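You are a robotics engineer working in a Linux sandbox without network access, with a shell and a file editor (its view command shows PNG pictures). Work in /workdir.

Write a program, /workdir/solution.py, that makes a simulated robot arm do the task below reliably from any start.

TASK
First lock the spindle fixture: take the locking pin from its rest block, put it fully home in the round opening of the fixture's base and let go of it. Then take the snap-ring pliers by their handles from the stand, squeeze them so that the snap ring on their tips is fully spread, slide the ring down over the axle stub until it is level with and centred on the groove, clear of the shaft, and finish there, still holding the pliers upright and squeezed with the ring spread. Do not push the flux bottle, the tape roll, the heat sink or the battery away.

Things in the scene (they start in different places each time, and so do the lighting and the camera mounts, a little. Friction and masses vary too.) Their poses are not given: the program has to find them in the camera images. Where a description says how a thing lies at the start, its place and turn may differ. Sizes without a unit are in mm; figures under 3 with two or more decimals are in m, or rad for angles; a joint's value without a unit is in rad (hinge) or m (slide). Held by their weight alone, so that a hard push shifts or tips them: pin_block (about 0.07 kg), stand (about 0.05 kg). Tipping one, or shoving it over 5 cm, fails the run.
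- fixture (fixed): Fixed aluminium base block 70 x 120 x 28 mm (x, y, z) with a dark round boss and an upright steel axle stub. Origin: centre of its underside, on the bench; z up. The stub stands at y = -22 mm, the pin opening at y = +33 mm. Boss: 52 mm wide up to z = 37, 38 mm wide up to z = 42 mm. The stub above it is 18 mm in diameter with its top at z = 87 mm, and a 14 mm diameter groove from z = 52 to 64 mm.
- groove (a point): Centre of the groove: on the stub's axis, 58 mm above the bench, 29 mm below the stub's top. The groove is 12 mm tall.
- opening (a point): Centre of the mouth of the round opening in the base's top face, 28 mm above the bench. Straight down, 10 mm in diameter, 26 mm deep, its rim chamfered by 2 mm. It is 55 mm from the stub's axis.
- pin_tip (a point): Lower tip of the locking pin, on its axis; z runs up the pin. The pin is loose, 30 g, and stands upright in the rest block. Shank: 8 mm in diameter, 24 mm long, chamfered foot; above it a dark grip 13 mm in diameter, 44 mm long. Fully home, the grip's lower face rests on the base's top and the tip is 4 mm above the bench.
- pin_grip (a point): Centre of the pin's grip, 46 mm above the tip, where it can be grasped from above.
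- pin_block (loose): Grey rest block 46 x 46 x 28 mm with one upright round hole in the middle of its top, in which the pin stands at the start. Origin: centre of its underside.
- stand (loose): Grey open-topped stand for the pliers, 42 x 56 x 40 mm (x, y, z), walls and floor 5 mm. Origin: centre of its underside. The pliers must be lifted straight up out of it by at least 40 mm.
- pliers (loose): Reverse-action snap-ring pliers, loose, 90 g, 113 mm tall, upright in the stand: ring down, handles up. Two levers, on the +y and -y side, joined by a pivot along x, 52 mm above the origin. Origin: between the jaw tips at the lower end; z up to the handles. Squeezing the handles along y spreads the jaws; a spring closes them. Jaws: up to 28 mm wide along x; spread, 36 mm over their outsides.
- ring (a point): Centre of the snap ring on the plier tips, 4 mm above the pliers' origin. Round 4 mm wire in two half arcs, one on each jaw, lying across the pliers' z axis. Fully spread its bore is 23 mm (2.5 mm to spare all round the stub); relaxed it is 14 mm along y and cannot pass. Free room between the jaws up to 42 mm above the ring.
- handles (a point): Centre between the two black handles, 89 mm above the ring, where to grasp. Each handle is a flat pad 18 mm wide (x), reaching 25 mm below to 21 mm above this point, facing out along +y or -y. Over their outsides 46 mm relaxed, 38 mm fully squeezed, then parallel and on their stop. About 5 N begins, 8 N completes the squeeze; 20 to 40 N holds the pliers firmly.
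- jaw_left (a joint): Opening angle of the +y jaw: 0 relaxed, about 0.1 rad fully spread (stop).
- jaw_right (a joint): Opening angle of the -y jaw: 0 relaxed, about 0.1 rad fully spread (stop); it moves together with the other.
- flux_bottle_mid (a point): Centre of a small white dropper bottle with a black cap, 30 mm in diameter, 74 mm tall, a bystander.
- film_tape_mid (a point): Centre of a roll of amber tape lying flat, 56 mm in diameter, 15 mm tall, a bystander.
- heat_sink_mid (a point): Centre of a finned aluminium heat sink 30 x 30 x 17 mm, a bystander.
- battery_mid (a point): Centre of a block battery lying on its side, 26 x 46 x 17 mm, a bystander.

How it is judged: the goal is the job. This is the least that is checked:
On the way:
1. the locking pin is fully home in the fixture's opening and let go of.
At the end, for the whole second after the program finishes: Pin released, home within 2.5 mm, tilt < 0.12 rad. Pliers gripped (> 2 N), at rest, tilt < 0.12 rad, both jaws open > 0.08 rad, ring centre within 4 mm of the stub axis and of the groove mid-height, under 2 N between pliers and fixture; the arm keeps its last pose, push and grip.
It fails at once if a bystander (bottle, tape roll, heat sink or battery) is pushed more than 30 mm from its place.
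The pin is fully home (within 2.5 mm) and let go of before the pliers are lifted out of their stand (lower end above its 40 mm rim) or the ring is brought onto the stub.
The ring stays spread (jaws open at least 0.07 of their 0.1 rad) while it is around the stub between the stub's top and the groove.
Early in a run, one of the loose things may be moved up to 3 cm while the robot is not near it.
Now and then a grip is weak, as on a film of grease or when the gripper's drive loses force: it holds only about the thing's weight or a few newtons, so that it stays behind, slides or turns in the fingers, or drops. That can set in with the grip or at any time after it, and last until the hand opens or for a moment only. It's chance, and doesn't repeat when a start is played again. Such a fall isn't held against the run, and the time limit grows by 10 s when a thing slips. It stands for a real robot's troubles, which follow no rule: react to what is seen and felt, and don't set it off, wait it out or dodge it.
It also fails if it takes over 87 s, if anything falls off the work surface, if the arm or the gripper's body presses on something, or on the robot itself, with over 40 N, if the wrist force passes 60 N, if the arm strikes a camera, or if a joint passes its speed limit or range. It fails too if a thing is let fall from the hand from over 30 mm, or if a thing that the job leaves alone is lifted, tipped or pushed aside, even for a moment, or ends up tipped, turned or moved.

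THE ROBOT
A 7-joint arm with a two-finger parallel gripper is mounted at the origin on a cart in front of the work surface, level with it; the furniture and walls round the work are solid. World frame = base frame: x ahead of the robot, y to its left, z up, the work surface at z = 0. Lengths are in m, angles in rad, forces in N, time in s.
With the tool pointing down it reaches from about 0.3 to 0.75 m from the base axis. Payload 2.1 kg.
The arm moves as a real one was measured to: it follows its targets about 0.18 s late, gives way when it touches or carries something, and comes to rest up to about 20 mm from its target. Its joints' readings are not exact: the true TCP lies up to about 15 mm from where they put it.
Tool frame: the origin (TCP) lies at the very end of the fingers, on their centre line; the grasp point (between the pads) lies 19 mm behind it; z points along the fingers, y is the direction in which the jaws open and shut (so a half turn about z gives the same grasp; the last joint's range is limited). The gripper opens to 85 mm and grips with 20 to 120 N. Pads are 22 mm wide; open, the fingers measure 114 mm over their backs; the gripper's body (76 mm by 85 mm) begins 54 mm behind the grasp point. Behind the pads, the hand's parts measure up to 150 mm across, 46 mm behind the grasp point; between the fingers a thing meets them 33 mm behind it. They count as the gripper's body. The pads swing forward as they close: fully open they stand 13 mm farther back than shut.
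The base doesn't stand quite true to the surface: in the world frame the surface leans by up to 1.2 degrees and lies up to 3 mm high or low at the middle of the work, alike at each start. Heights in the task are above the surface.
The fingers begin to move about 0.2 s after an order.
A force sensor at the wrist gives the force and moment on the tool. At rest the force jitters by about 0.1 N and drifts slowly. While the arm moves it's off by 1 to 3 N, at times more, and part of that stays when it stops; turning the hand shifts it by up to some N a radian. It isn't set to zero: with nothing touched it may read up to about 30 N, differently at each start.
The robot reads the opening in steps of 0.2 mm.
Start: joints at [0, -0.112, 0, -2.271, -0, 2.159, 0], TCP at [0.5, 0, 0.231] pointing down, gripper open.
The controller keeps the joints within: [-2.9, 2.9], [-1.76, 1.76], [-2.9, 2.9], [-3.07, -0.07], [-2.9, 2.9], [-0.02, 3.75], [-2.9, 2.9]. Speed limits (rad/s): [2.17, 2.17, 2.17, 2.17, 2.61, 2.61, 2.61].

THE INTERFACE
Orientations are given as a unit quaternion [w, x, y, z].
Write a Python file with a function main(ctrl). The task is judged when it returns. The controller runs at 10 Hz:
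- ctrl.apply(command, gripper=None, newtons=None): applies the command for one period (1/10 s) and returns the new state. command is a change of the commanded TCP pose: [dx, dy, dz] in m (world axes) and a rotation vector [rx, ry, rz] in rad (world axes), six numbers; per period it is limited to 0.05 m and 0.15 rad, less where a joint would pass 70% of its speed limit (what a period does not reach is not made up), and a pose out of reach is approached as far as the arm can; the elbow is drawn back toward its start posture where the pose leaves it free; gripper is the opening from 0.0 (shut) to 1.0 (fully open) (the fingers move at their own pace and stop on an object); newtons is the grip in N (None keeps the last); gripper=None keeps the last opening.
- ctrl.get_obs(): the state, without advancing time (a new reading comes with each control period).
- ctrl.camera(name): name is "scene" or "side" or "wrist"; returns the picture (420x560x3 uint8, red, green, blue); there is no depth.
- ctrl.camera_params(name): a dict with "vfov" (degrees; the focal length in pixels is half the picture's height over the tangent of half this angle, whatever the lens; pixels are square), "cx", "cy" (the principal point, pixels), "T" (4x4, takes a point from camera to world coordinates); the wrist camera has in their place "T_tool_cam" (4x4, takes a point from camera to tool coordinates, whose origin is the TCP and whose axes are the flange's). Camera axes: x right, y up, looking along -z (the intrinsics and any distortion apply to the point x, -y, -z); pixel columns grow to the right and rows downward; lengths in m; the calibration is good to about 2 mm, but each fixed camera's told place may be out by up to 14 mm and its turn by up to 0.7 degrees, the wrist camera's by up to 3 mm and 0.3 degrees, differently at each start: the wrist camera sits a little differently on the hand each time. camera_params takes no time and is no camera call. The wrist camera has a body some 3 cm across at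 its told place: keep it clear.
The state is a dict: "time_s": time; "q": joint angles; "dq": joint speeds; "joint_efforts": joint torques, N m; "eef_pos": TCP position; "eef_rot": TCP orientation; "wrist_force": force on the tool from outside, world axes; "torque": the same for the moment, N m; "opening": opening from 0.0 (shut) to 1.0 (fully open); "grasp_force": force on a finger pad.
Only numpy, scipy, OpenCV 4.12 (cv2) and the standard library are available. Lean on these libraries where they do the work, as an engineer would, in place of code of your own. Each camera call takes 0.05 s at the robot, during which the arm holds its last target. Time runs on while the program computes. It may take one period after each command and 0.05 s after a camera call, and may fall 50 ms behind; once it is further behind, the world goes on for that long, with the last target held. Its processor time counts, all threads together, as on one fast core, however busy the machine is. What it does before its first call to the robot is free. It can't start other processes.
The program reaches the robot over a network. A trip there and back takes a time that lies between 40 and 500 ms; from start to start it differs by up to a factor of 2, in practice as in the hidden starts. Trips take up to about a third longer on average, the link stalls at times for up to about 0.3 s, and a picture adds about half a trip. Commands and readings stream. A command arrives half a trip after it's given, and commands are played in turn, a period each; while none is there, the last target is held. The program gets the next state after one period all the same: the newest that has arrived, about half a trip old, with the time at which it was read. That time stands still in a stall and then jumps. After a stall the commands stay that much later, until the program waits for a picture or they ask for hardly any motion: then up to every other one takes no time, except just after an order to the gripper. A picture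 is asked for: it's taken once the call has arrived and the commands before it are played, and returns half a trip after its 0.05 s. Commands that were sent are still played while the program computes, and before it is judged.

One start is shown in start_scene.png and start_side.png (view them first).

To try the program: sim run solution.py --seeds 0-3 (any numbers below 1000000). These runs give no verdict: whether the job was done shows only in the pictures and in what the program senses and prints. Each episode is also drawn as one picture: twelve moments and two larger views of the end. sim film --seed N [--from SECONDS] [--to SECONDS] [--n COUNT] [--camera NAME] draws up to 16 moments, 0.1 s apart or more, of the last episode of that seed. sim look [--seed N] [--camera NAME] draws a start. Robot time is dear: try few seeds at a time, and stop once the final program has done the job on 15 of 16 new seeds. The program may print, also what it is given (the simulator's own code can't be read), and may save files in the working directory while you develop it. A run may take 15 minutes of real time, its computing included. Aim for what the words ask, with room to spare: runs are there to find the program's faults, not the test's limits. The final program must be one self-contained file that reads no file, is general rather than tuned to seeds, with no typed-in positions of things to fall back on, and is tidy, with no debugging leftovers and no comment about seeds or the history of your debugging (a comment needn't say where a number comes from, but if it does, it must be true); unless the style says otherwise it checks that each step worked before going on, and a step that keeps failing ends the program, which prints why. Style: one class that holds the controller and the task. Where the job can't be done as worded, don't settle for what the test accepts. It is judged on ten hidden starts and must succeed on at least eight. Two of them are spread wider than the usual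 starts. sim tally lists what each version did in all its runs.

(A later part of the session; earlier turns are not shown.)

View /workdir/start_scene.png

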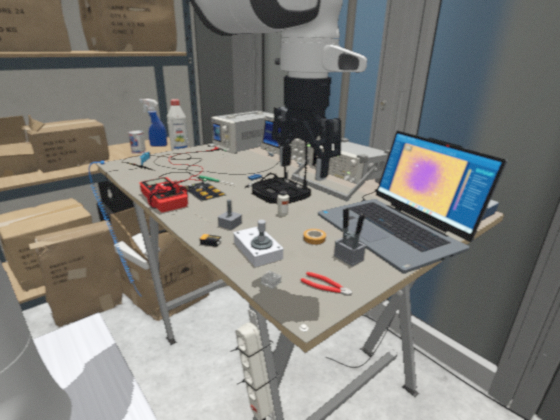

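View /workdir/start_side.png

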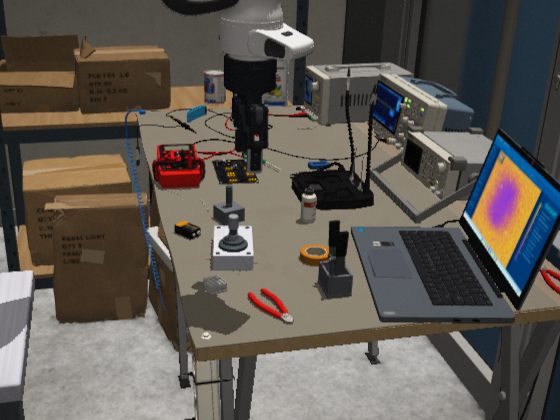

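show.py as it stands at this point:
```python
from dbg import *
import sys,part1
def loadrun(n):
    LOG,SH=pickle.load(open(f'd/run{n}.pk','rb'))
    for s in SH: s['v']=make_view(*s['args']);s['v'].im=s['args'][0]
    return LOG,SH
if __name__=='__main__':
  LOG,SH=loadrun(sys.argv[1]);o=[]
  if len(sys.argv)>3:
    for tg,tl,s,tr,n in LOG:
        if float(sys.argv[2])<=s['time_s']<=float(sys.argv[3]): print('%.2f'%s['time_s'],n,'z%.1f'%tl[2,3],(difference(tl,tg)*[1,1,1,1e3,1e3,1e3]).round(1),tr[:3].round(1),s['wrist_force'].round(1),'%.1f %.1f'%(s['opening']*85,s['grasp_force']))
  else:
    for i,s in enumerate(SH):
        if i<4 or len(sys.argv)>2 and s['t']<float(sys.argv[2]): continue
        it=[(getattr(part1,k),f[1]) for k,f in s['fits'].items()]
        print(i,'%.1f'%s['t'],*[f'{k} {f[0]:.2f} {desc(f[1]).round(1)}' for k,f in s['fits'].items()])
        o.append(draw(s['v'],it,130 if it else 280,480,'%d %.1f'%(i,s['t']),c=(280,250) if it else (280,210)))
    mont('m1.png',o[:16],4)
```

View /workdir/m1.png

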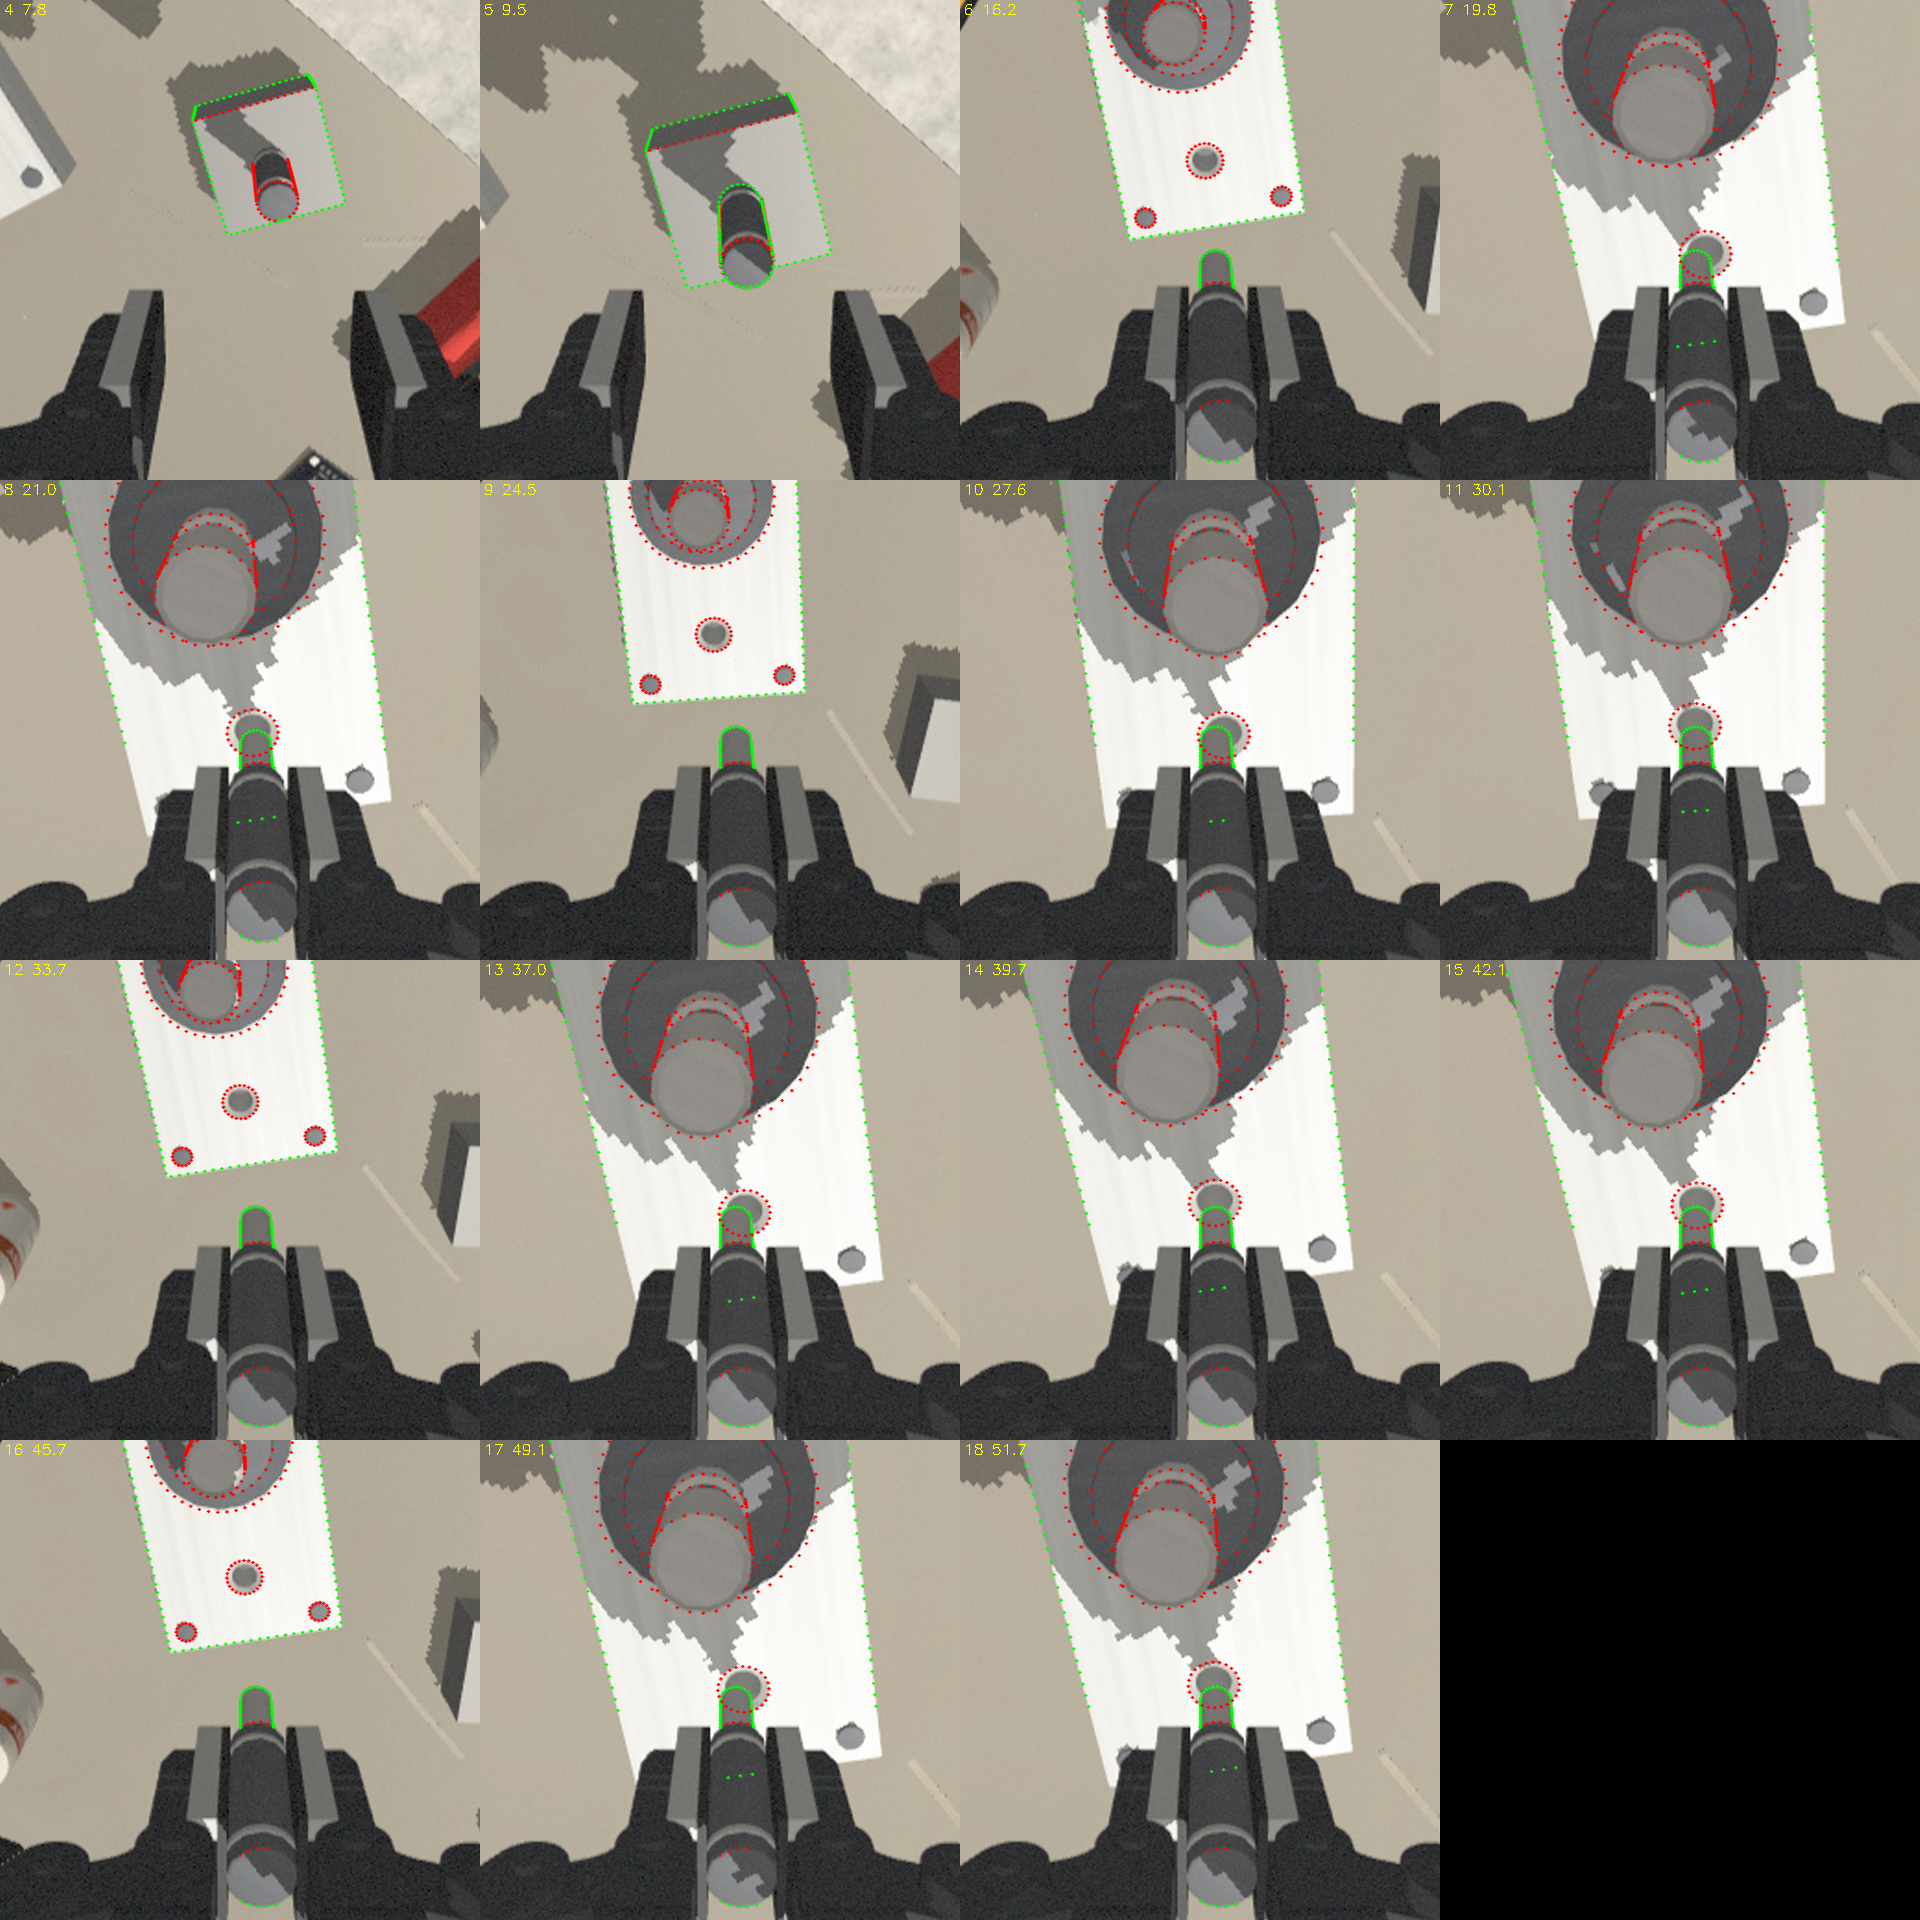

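```bash
cd /workdir; python3 show.py 3 35 42.5; python3 show.py 2 9.5 14.5
```

```text
35.08 line_up/move z83.2 [-0.3 -0.8  0.2  0.7 -2.1  2.9] [ 9.  -0.4 -5.6] [ 2.1 -0.1 -0.4] 11.9 35.0
35.17 line_up/move z83.0 [-0.4 -2.1 -0.2 -0.1 -0.3  2.9] [ 9.1 -0.5 -5.6] [ 2.3 -0.  -0.2] 11.9 35.0
35.28 line_up/settle z83.0 [-0.4 -2.1 -0.3 -0.2 -0.1  2.9] [ 9.2 -0.5 -5.6] [ 2.2 -0.2 -0.2] 11.9 35.0
35.38 line_up/settle z83.5 [ 0.4 -1.3  0.3  0.5 -1.7  3.7] [ 9.  -0.6 -5.8] [2.7 0.4 0.5] 11.9 35.0
35.48 line_up/settle z83.2 [ 0.3 -1.4 -0.   0.3 -1.1  2.4] [ 8.9 -0.5 -5.8] [ 2.5 -0.6  0. ] 11.9 35.0
35.58 line_up/settle z83.1 [ 0.4 -0.7 -0.1  0.8 -1.2  3.2] [ 8.8 -0.4 -5.7] [2.2 0.5 0.2] 11.9 35.0
35.68 line_up/settle z82.9 [ 0.4 -0.9 -0.3  0.6 -0.9  1.8] [ 8.8 -0.3 -5.6] [ 2.6 -0.2  0. ] 11.9 35.0
35.78 line_up/settle z82.7 [ 0.4 -0.5 -0.5  0.7 -0.6  2.2] [ 8.7 -0.2 -5.5] [ 2.4 -0.1  0.3] 11.9 35.0
35.88 line_up/settle z82.5 [ 0.5 -0.8 -0.7  0.4 -0.3  0.8] [ 8.7 -0.1 -5.4] [ 2.2 -0.1 -0. ] 11.9 35.0
35.98 line_up/settle z82.4 [ 0.6 -0.4 -0.8  0.6 -0.3  1.3] [ 8.6 -0.1 -5.2] [2.3 0.2 0.2] 11.9 35.0
36.08 line_up/settle z82.3 [ 0.6 -0.7 -0.9  0.2 -0.   0.1] [ 8.5  0.  -5.1] [ 2.2 -0.1 -0.3] 11.9 35.0
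36.18 line_up/settle z82.3 [ 0.8 -0.3 -0.9  0.5 -0.3  0.6] [ 8.3 -0.  -5. ] [2.5 0.8 0. ] 11.9 35.0
36.28 line_up/settle z82.2 [ 0.8 -0.5 -1.   0.2 -0.  -0.6] [ 8.2  0.1 -4.8] [ 1.8 -0.3 -0.1] 11.9 35.0
36.38 line_up/settle z82.4 [ 1.1 -0.  -0.8  0.5 -0.5  0. ] [ 8.   0.  -4.7] [ 2.6  0.4 -0.1] 11.9 35.0
36.48 line_up/settle z82.3 [ 1.1 -0.2 -0.9  0.1 -0.3 -0.9] [ 7.8  0.1 -4.6] [ 2.  -0.3 -0.1] 11.9 35.0
36.57 line_up/settle z82.3 [ 1.3 -0.  -0.9  0.3 -0.5 -0.6] [ 7.6  0.  -4.5] [ 2.3  0.1 -0.1] 11.9 35.0
36.67 line_up/settle z82.3 [ 1.3  0.  -0.9  0.1 -0.5 -1. ] [ 7.4  0.  -4.4] [ 1.9 -0.1  0.1] 11.9 35.0
36.78 line_up/settle z82.4 [ 1.5  0.3 -0.8  0.3 -0.7 -0.7] [ 7.2 -0.1 -4.3] [ 2.3 -0.   0.2] 11.9 35.0
36.88 line_up/settle z82.3 [ 1.5 -0.  -0.9 -0.1 -0.3 -1.5] [ 7.  -0.  -4.1] [ 2.  -0.6 -0.1] 11.9 35.0
36.98 line_up/settle z82.4 [ 1.6  0.3 -0.8  0.2 -0.5 -1. ] [ 6.8 -0.1 -4. ] [ 2.5 -0.2  0. ] 11.9 35.0
37.07 line_up/settle z82.3 [ 1.6  0.2 -0.9 -0.2 -0.2 -1.5] [ 6.6 -0.1 -3.9] [ 2.4 -0.3 -0. ] 11.9 35.0
37.18 line_up/settle z82.3 [ 1.5  0.2 -0.9 -0.2  0.  -1.5] [ 6.4 -0.2 -3.8] [2.7 0.1 0.2] 11.9 35.0
37.28 look/hold z82.2 [ 1.5  0.  -1.  -0.5  0.3 -1.9] [ 6.4 -0.2 -3.8] [ 2.2 -0.1 -0.3] 11.9 35.0
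37.73 line_up/move z82.2 [ 2.3  0.5 -0.5 -0.1 -0.2 -2.4] [ 6.  -0.1 -3.5] [ 2.5  0.2 -0.2] 11.9 35.0
37.84 line_up/settle z82.2 [ 2.2  0.5 -0.5 -0.1 -0.1 -2.4] [ 5.7 -0.  -3.3] [ 2.4 -0.2  0.1] 11.9 35.0
37.93 line_up/settle z82.2 [ 2.2  0.5 -0.5 -0.1 -0.1 -2.4] [ 5.5  0.  -3.1] [ 2.5 -0.1 -0. ] 11.9 35.0
38.04 line_up/settle z82.1 [ 2.1  0.2 -0.6 -0.6  0.6 -2.8] [ 5.3  0.  -3. ] [ 2.3 -0.3 -0.2] 11.9 35.0
38.14 line_up/settle z82.1 [ 2.   0.6 -0.6 -0.3  0.6 -1.8] [ 5.  -0.1 -3. ] [ 2.2  0.  -0.4] 11.9 35.0
38.25 line_up/settle z82.0 [ 1.9  0.3 -0.7 -0.6  1.  -2. ] [ 4.8 -0.2 -2.9] [ 2.3 -0.7 -0.1] 11.9 35.0
38.35 line_up/settle z82.0 [ 1.8  0.8 -0.7 -0.2  0.9 -0.8] [ 4.5 -0.3 -2.8] [ 2.2  0.4 -0. ] 11.9 35.0
38.45 line_up/settle z81.9 [ 1.7  0.4 -0.8 -0.6  1.3 -1.2] [ 4.3 -0.3 -2.7] [ 2.1 -0.5 -0.5] 11.9 35.0
38.54 line_up/settle z81.9 [ 1.7  0.7 -0.8 -0.2  1.3 -0.3] [ 4.1 -0.5 -2.6] [ 2.4 -0.2  0. ] 11.9 35.0
38.63 line_up/settle z81.8 [ 1.5  0.5 -0.9 -0.5  1.6 -0.6] [ 3.9 -0.5 -2.4] [ 2.4 -0.5  0.2] 11.9 35.0
38.75 line_up/settle z81.8 [ 1.5  0.8 -0.9 -0.1  1.6  0.2] [ 3.8 -0.7 -2.3] [ 2.2  0.3 -0.2] 11.9 35.0
38.85 line_up/settle z81.6 [ 1.3  0.4 -1.  -0.5  1.9 -0.3] [ 3.6 -0.7 -2.1] [ 2.4 -0.6 -0.6] 11.9 35.0
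38.95 line_up/settle z81.7 [ 1.3  0.8 -1.   0.2  1.6  0.9] [ 3.4 -0.8 -2. ] [2.2 0.2 0.3] 11.9 35.0
39.05 line_up/settle z81.6 [ 1.2  0.4 -1.1 -0.2  2.   0.3] [ 3.3 -0.8 -1.8] [ 2.5 -0.3 -0.1] 11.9 35.0
39.13 line_up/settle z81.6 [ 1.2  0.5 -1.1  0.1  1.8  0.7] [ 3.1 -0.9 -1.7] [2.8 0.1 0.4] 11.9 35.0
39.25 line_up/settle z81.5 [ 1.   0.3 -1.2 -0.2  2.1  0.4] [ 3.  -0.9 -1.5] [2.5 0.1 0. ] 11.9 35.0
39.35 line_up/settle z81.6 [ 1.   0.5 -1.1  0.1  1.9  1. ] [ 2.9 -1.  -1.4] [ 3.  -0.   0.2] 11.9 35.0
39.44 line_up/settle z81.5 [ 0.9  0.2 -1.2 -0.3  2.2  0.5] [ 2.8 -1.  -1.2] [ 2.8 -0.4  0. ] 11.9 35.0
39.55 line_up/settle z81.6 [ 0.9  0.3 -1.1  0.   1.8  0.9] [ 2.7 -1.  -1. ] [2.8 0.4 0.2] 11.9 35.0
39.65 line_up/settle z81.5 [ 0.7 -0.  -1.2 -0.4  2.2  0.4] [ 2.6 -1.  -0.9] [ 2.3  0.2 -0.1] 11.9 35.0
39.75 line_up/settle z81.6 [ 0.7  0.2 -1.1  0.   1.8  0.9] [ 2.5 -1.  -0.7] [2.7 0.  0.4] 11.9 35.0
39.85 look/hold z81.5 [ 0.6 -0.1 -1.2 -0.4  2.   0.3] [ 2.5 -1.  -0.7] [ 1.9 -0.4 -0.4] 11.9 35.0
40.30 insert_pin/move z81.5 [ 0.3 -0.5 -0.8 -0.7  2.1 -0.4] [ 2.5 -1.  -0.7] [ 2.2  0.3 -0.1] 11.9 35.0
40.40 insert_pin/move z81.5 [ 0.2 -0.5  0.3 -0.7  2.1 -0.3] [ 2.5 -1.  -0.7] [ 2.2 -0.2 -0.1] 11.9 35.0
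40.49 insert_pin/move z81.5 [ 0.3 -0.5  2.1 -0.8  1.9 -0.4] [ 2.5 -1.  -0.7] [ 2.5 -0.3 -0.3] 11.9 35.0
40.59 insert_pin/move z81.3 [-0.  -0.7  4.1 -1.5  2.3 -1. ] [ 2.5 -1.  -0.7] [ 1.8 -0.6 -0.2] 11.9 35.0
40.70 insert_pin/move z81.4 [ 0.1 -0.1  6.8 -0.8  1.2 -0. ] [ 2.5 -1.  -0.7] [2.2 0.2 0.5] 11.9 35.0
40.79 insert_pin/move z81.1 [-0.3 -0.4  9.4 -1.2  1.9 -0.6] [ 2.5 -1.  -0.7] [ 2.2 -0.   0. ] 11.9 35.0
40.89 insert_pin/move z81.1 [-0.1  0.1 12.4 -0.6  0.6  0.1] [ 2.5 -1.  -0.7] [2.6 0.2 0.3] 11.9 35.0
40.98 insert_pin/move z80.5 [-0.9 -0.2 14.9 -1.1  1.8 -0.4] [ 2.5 -1.  -0.7] [ 2.6 -0.5  0.5] 11.9 35.0
41.09 insert_pin/move z79.7 [-1.3  0.1 17.1 -0.4  0.8  0.4] [ 2.5 -1.  -0.7] [2.2 0.3 0.1] 11.9 35.0
41.20 insert_pin/move z78.1 [-2.2 -0.3 18.4 -1.1  2.9 -0.2] [ 2.5 -1.  -0.7] [ 2.9 -0.4  0.5] 11.9 35.0
41.30 insert_pin/move z75.5 [-2.1  0.  18.4 -0.6  1.5  0.4] [ 2.5 -1.  -0.7] [ 2.9 -0.   0.6] 11.9 35.0
41.38 insert_pin/move z72.9 [-2.7 -0.3 18.  -1.3  3.8 -0.2] [ 2.5 -1.  -0.7] [ 2.5 -0.3  0.4] 11.9 35.0
41.50 insert_pin/move z71.0 [-1.7 -0.  17.9 -0.6 -0.3  0.2] [ 2.5 -1.  -0.7] [2.8 0.4 0.5] 11.9 34.9
41.60 insert_pin/move z70.4 [-1.5 -0.  18.4 -0.6 -1.1 -0.2] [ 2.5 -1.  -0.7] [2.4 0.6 6.6] 11.9 35.6
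41.70 insert_pin/move z70.6 [-0.2  0.5 19.   0.4 -5.6  0.6] [ 2.5 -1.  -0.7] [ 1.8 -0.4  3.1] 11.9 35.3
41.80 rise/move z70.0 [-0.1  0.4 13.1  0.4 -5.9  0. ] [ 2.5 -1.  -0.7] [2.8 1.1 7.3] 11.9 35.7
41.88 rise/move z70.1 [ 0.4  1.  -1.   1.2 -8.1  0.9] [ 2.5 -1.  -0.7] [ 2.2 -0.4  1.6] 11.9 35.0
42.00 rise/move z66.5 [ -1.1   1.5 -24.6   0.6  -2.9   1.2] [ 2.5 -1.  -0.7] [4.5 5.  0.8] 11.9 35.1
42.09 rise/move z63.6 [ -1.    2.2 -50.5   0.7  -3.3   2.4] [ 2.5 -1.  -0.7] [ 4.3  2.4 -0.6] 11.9 35.0
42.20 rise/move z64.4 [ -0.5   2.3 -72.8   0.9  -5.    2.5] [ 2.5 -1.  -0.7] [ 2.5  0.7 -1.3] 11.9 34.9
42.29 rise/move z69.6 [ -0.3   2.4 -87.6   1.1  -5.2   2.5] [ 2.5 -1.  -0.7] [ 1.9 -0.1 -1.5] 11.9 34.9
42.39 rise/move z83.3 [ -0.    2.4 -88.    1.2  -2.5   2.5] [ 2.5 -1.  -0.7] [ 1.9  0.7 -1.2] 11.9 34.9
42.50 rise/move z107.1 [  1.1   2.7 -69.6   1.8  -1.6   2.5] [ 2.5 -1.  -0.7] [ 2.1 -1.1 -0.3] 11.9 34.9
9.60 go/move z104.6 [3.4 2.9 4.7 1.5 1.4 1.3] [ 2.8  2.  -0.2] [ -0.2  -2.5 -11.1] 40.0 0.0
9.69 go/move z104.5 [ 3.8  2.4 11.   1.3  1.3  0.9] [ 2.1  1.5 -0.2] [ -0.1  -2.3 -11.1] 40.0 0.0
9.79 go/move z104.7 [ 4.2  2.4 20.   2.4  0.5  0.9] [ 1.7  1.2 -0.2] [ -0.3  -2.8 -11.1] 40.0 0.0
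9.89 go/move z104.3 [ 4.2  2.2 29.8  3.3  0.2  1.4] [ 1.6  1.1 -0.2] [  0.   -1.3 -10.5] 40.0 0.0
10.00 go/move z99.9 [ 2.5 -1.2 35.7 -1.   2.2  0. ] [ 1.6  1.2 -0.2] [ -0.9  -2.6 -10.6] 40.0 0.0
10.10 go/move z93.9 [ 1.4 -1.8 38.6  1.   0.5  1. ] [ 1.6  1.2 -0.2] [  0.2  -1.7 -10.3] 40.0 0.0
10.20 go/move z84.3 [-0.4 -3.7 35.2 -1.5  2.8  0.5] [ 1.7  1.2 -0.2] [ -1.1  -3.6 -11.2] 40.0 0.0
10.30 go/move z74.1 [-0.8 -2.7 27.4  1.1  1.7  1.6] [ 1.7  1.2 -0.2] [  0.5  -1.8 -11.1] 40.0 0.0
10.40 take_pin/settle z63.4 [-1.9 -3.6 16.7 -2.   4.8  0.8] [ 1.7  1.2 -0.2] [ -1.   -2.8 -12.1] 40.0 0.0
10.50 take_pin/settle z55.8 [-1.8 -2.6  9.1 -0.1  3.9  1.5] [ 1.8  1.4 -0.2] [ -0.4  -1.2 -10.7] 40.0 0.0
10.59 take_pin/settle z51.0 [-2.6 -4.   4.3 -4.5  6.8  0.6] [ 2.3  2.  -0.2] [ -0.6  -2.7 -12.1] 40.0 0.0
10.69 take_pin/settle z50.3 [-1.7 -2.8  3.7 -1.2  3.   1.3] [ 2.6  2.5 -0.3] [  0.   -1.3 -10.5] 40.0 0.0
10.79 take_pin/settle z50.3 [-1.2 -3.2  3.7 -2.3  1.4  0.6] [ 2.7  3.1 -0.7] [ -0.3  -2.7 -11.2] 40.0 0.0
10.90 take_pin/settle z50.5 [-0.8 -2.4  3.8 -0.4 -0.9  1.2] [ 2.7  3.3 -1.5] [ -0.4  -1.8 -10.7] 40.0 0.0
10.99 take_pin/settle z50.5 [-0.4 -2.7  3.8 -1.4 -2.1  0.8] [ 2.6  3.6 -2.2] [  0.1  -2.8 -11.2] 40.0 0.0
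11.10 take_pin/settle z50.6 [-0.3 -1.9  3.9  0.1 -3.6  1.4] [ 2.6  3.7 -2.7] [ -0.6  -1.4 -10.9] 40.0 0.0
11.20 take_pin/settle z50.4 [-0.1 -2.1  3.7 -0.6 -4.5  1.1] [ 2.6  4.  -3.1] [ -0.1  -2.4 -10.7] 40.0 0.0
11.29 take_pin/settle z50.4 [-0.3 -1.4  3.8  0.5 -4.8  1.2] [ 2.7  4.1 -3.6] [ -0.6  -1.6 -10.6] 40.0 0.0
11.39 take_pin/settle z49.9 [-0.2 -1.8  3.2 -1.  -5.   0.8] [ 2.8  4.4 -4. ] [ -0.5  -2.8 -11.5] 40.0 0.0
11.49 take_pin/settle z49.8 [-0.6 -1.2  3.1  0.3 -4.7  0.5] [ 2.9  4.5 -4.4] [ -0.6  -1.7 -10.9] 40.0 0.0
11.58 take_pin/settle z49.2 [-0.5 -1.8  2.5 -1.3 -4.6  0.1] [ 3.   4.8 -4.6] [  0.1  -2.5 -11.9] 40.0 0.0
11.70 take_pin/settle z49.1 [-0.8 -1.2  2.4 -0.1 -3.9 -0.4] [ 3.1  4.9 -4.9] [ -0.3  -1.4 -10.7] 40.0 0.0
11.80 take_pin/settle z48.4 [-0.8 -1.7  1.7 -1.1 -3.5 -1. ] [ 3.3  5.2 -5. ] [ -0.4  -2.4 -11.3] 40.0 0.0
11.89 take_pin/settle z48.4 [-1.1 -1.1  1.8  0.1 -3.  -1.2] [ 3.4  5.3 -5.2] [ -0.2  -1.7 -10.8] 40.0 0.0
11.99 take_pin/settle z47.8 [-1.  -1.7  1.1 -1.3 -2.7 -1.7] [ 3.6  5.5 -5.3] [ -0.2  -2.6 -11.2] 40.0 0.0
12.10 take_pin/settle z47.9 [-1.2 -1.   1.2  0.2 -2.2 -1.8] [ 3.8  5.6 -5.4] [ -0.   -1.5 -10.8] 40.0 0.0
12.19 take_pin/settle z47.4 [-1.1 -1.5  0.7 -0.9 -2.1 -2.2] [ 3.9  5.9 -5.4] [ -0.1  -2.4 -11.5] 40.0 0.0
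12.29 take_pin/settle z47.6 [-1.3 -0.7  0.9  0.7 -1.7 -1.8] [ 4.1  5.8 -5.6] [ -0.5  -1.9 -11.2] 40.0 0.0
12.40 take_pin/grip z47.1 [-1.2 -1.1  0.4 -0.3 -1.5 -2.2] [ 4.1  5.8 -5.6] [ -0.2  -2.5 -11.3] 40.0 0.0
12.49 take_pin/grip z47.4 [-1.2 -0.4  0.7  1.2 -1.4 -1.8] [ 4.1  5.8 -5.6] [ -0.4  -2.3 -11. ] 40.0 0.0
12.60 take_pin/grip z46.9 [-1.  -0.8  0.2  0.2 -1.3 -2.1] [ 4.1  5.8 -5.6] [ -0.6  -3.  -11.9] 40.0 0.0
12.70 take_pin/grip z47.2 [-0.9 -0.2  0.6  1.5 -1.4 -1.6] [ 4.1  5.8 -5.6] [ -0.6  -2.4 -10.4] 31.7 0.0
12.80 take_pin/grip z46.8 [-0.8 -0.6  0.1  0.6 -1.2 -2. ] [ 4.1  5.8 -5.6] [ -0.1  -2.3 -11.6] 16.7 0.0
12.89 take_pin/grip z47.1 [-0.8  0.1  0.4  1.8 -1.2 -1.3] [ 4.1  5.8 -5.6] [ -1.   -1.5 -10.9] 11.9 34.9
12.99 take_pin/move z47.1 [-0.3 -0.1 -1.3  1.4 -1.8 -1.7] [ 4.2  5.9 -5.6] [ -0.   -2.7 -11.3] 11.9 35.2
13.10 take_pin/move z47.2 [-0.2  0.3 -5.5  2.3 -1.7 -1.4] [ 4.3  5.8 -5.7] [  0.   -1.3 -10.8] 12.3 18.7
13.20 take_pin/move z47.0 [  0.2   0.1 -11.5   1.8  -1.8  -1.7] [ 4.2  5.8 -5.7] [ -0.   -2.5 -12. ] 12.5 13.9
13.28 take_pin/move z47.4 [  0.4   0.9 -17.5   3.2  -2.1  -1.1] [ 4.2  5.6 -5.7] [ -0.2  -1.9 -11. ] 12.5 13.8
13.40 take_pin/move z47.8 [  1.1   0.8 -23.    2.7  -2.7  -1.5] [ 4.1  5.6 -5.7] [ -0.5  -3.1 -12. ] 12.5 13.8
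13.50 take_pin/move z50.2 [  2.4   2.5 -24.8   5.1  -4.3  -0.8] [ 4.   5.5 -5.7] [  0.2  -1.3 -11.2] 12.5 13.8
13.60 take_pin/move z53.9 [  2.9   2.4 -22.7   3.9  -3.8  -1.1] [ 3.9  5.3 -5.7] [ -1.1  -3.4 -12.3] 12.5 13.8
13.70 rise/move z60.0 [  3.8   3.7 -22.2   6.5  -5.9  -0.6] [ 3.9  5.3 -5.7] [ -0.1  -1.8 -11.2] 12.5 13.8
13.79 rise/move z64.7 [  3.4   2.8 -31.6   4.   -4.2  -1.1] [ 3.9  5.3 -5.7] [ -0.5  -3.4 -11.6] 12.5 13.8
13.90 rise/move z70.4 [  4.5   4.9 -45.3  10.1  -8.8   0.1] [ 3.9  5.3 -5.7] [  0.4  -1.6 -10.8] 12.5 13.8
13.99 rise/move z74.7 [  3.8   4.2 -62.    7.7  -6.4   0.1] [ 3.9  5.3 -5.7] [ -0.6  -2.2 -12.1] 12.5 13.8
14.10 rise/move z84.4 [  3.4   3.7 -71.6   4.3  -3.1   0.1] [ 3.9  5.3 -5.7] [  0.6  -2.5 -12.5] 12.5 13.8
14.20 rise/move z100.4 [  3.9   3.9 -69.8   2.2  -1.8   0.1] [ 3.9  5.3 -5.7] [ -0.5  -2.6 -12.1] 12.5 13.8
14.29 rise/move z119.6 [  4.6   4.1 -56.    1.6  -2.3   0. ] [ 3.9  5.3 -5.7] [  0.5  -1.5 -12.7] 12.5 13.8
14.38 go/move z140.0 [  1.7   8.4 -35.4   4.   -4.5 -12.9] [ 3.9  5.3 -5.7] [  0.6  -2.4 -12. ] 12.5 13.8
14.50 go/move z161.4 [ -7.2  18.9 -13.4  11.1  -8.6 -46.8] [ 3.9  5.3 -5.7] [ -0.2  -2.5 -10.2] 12.5 13.8
```

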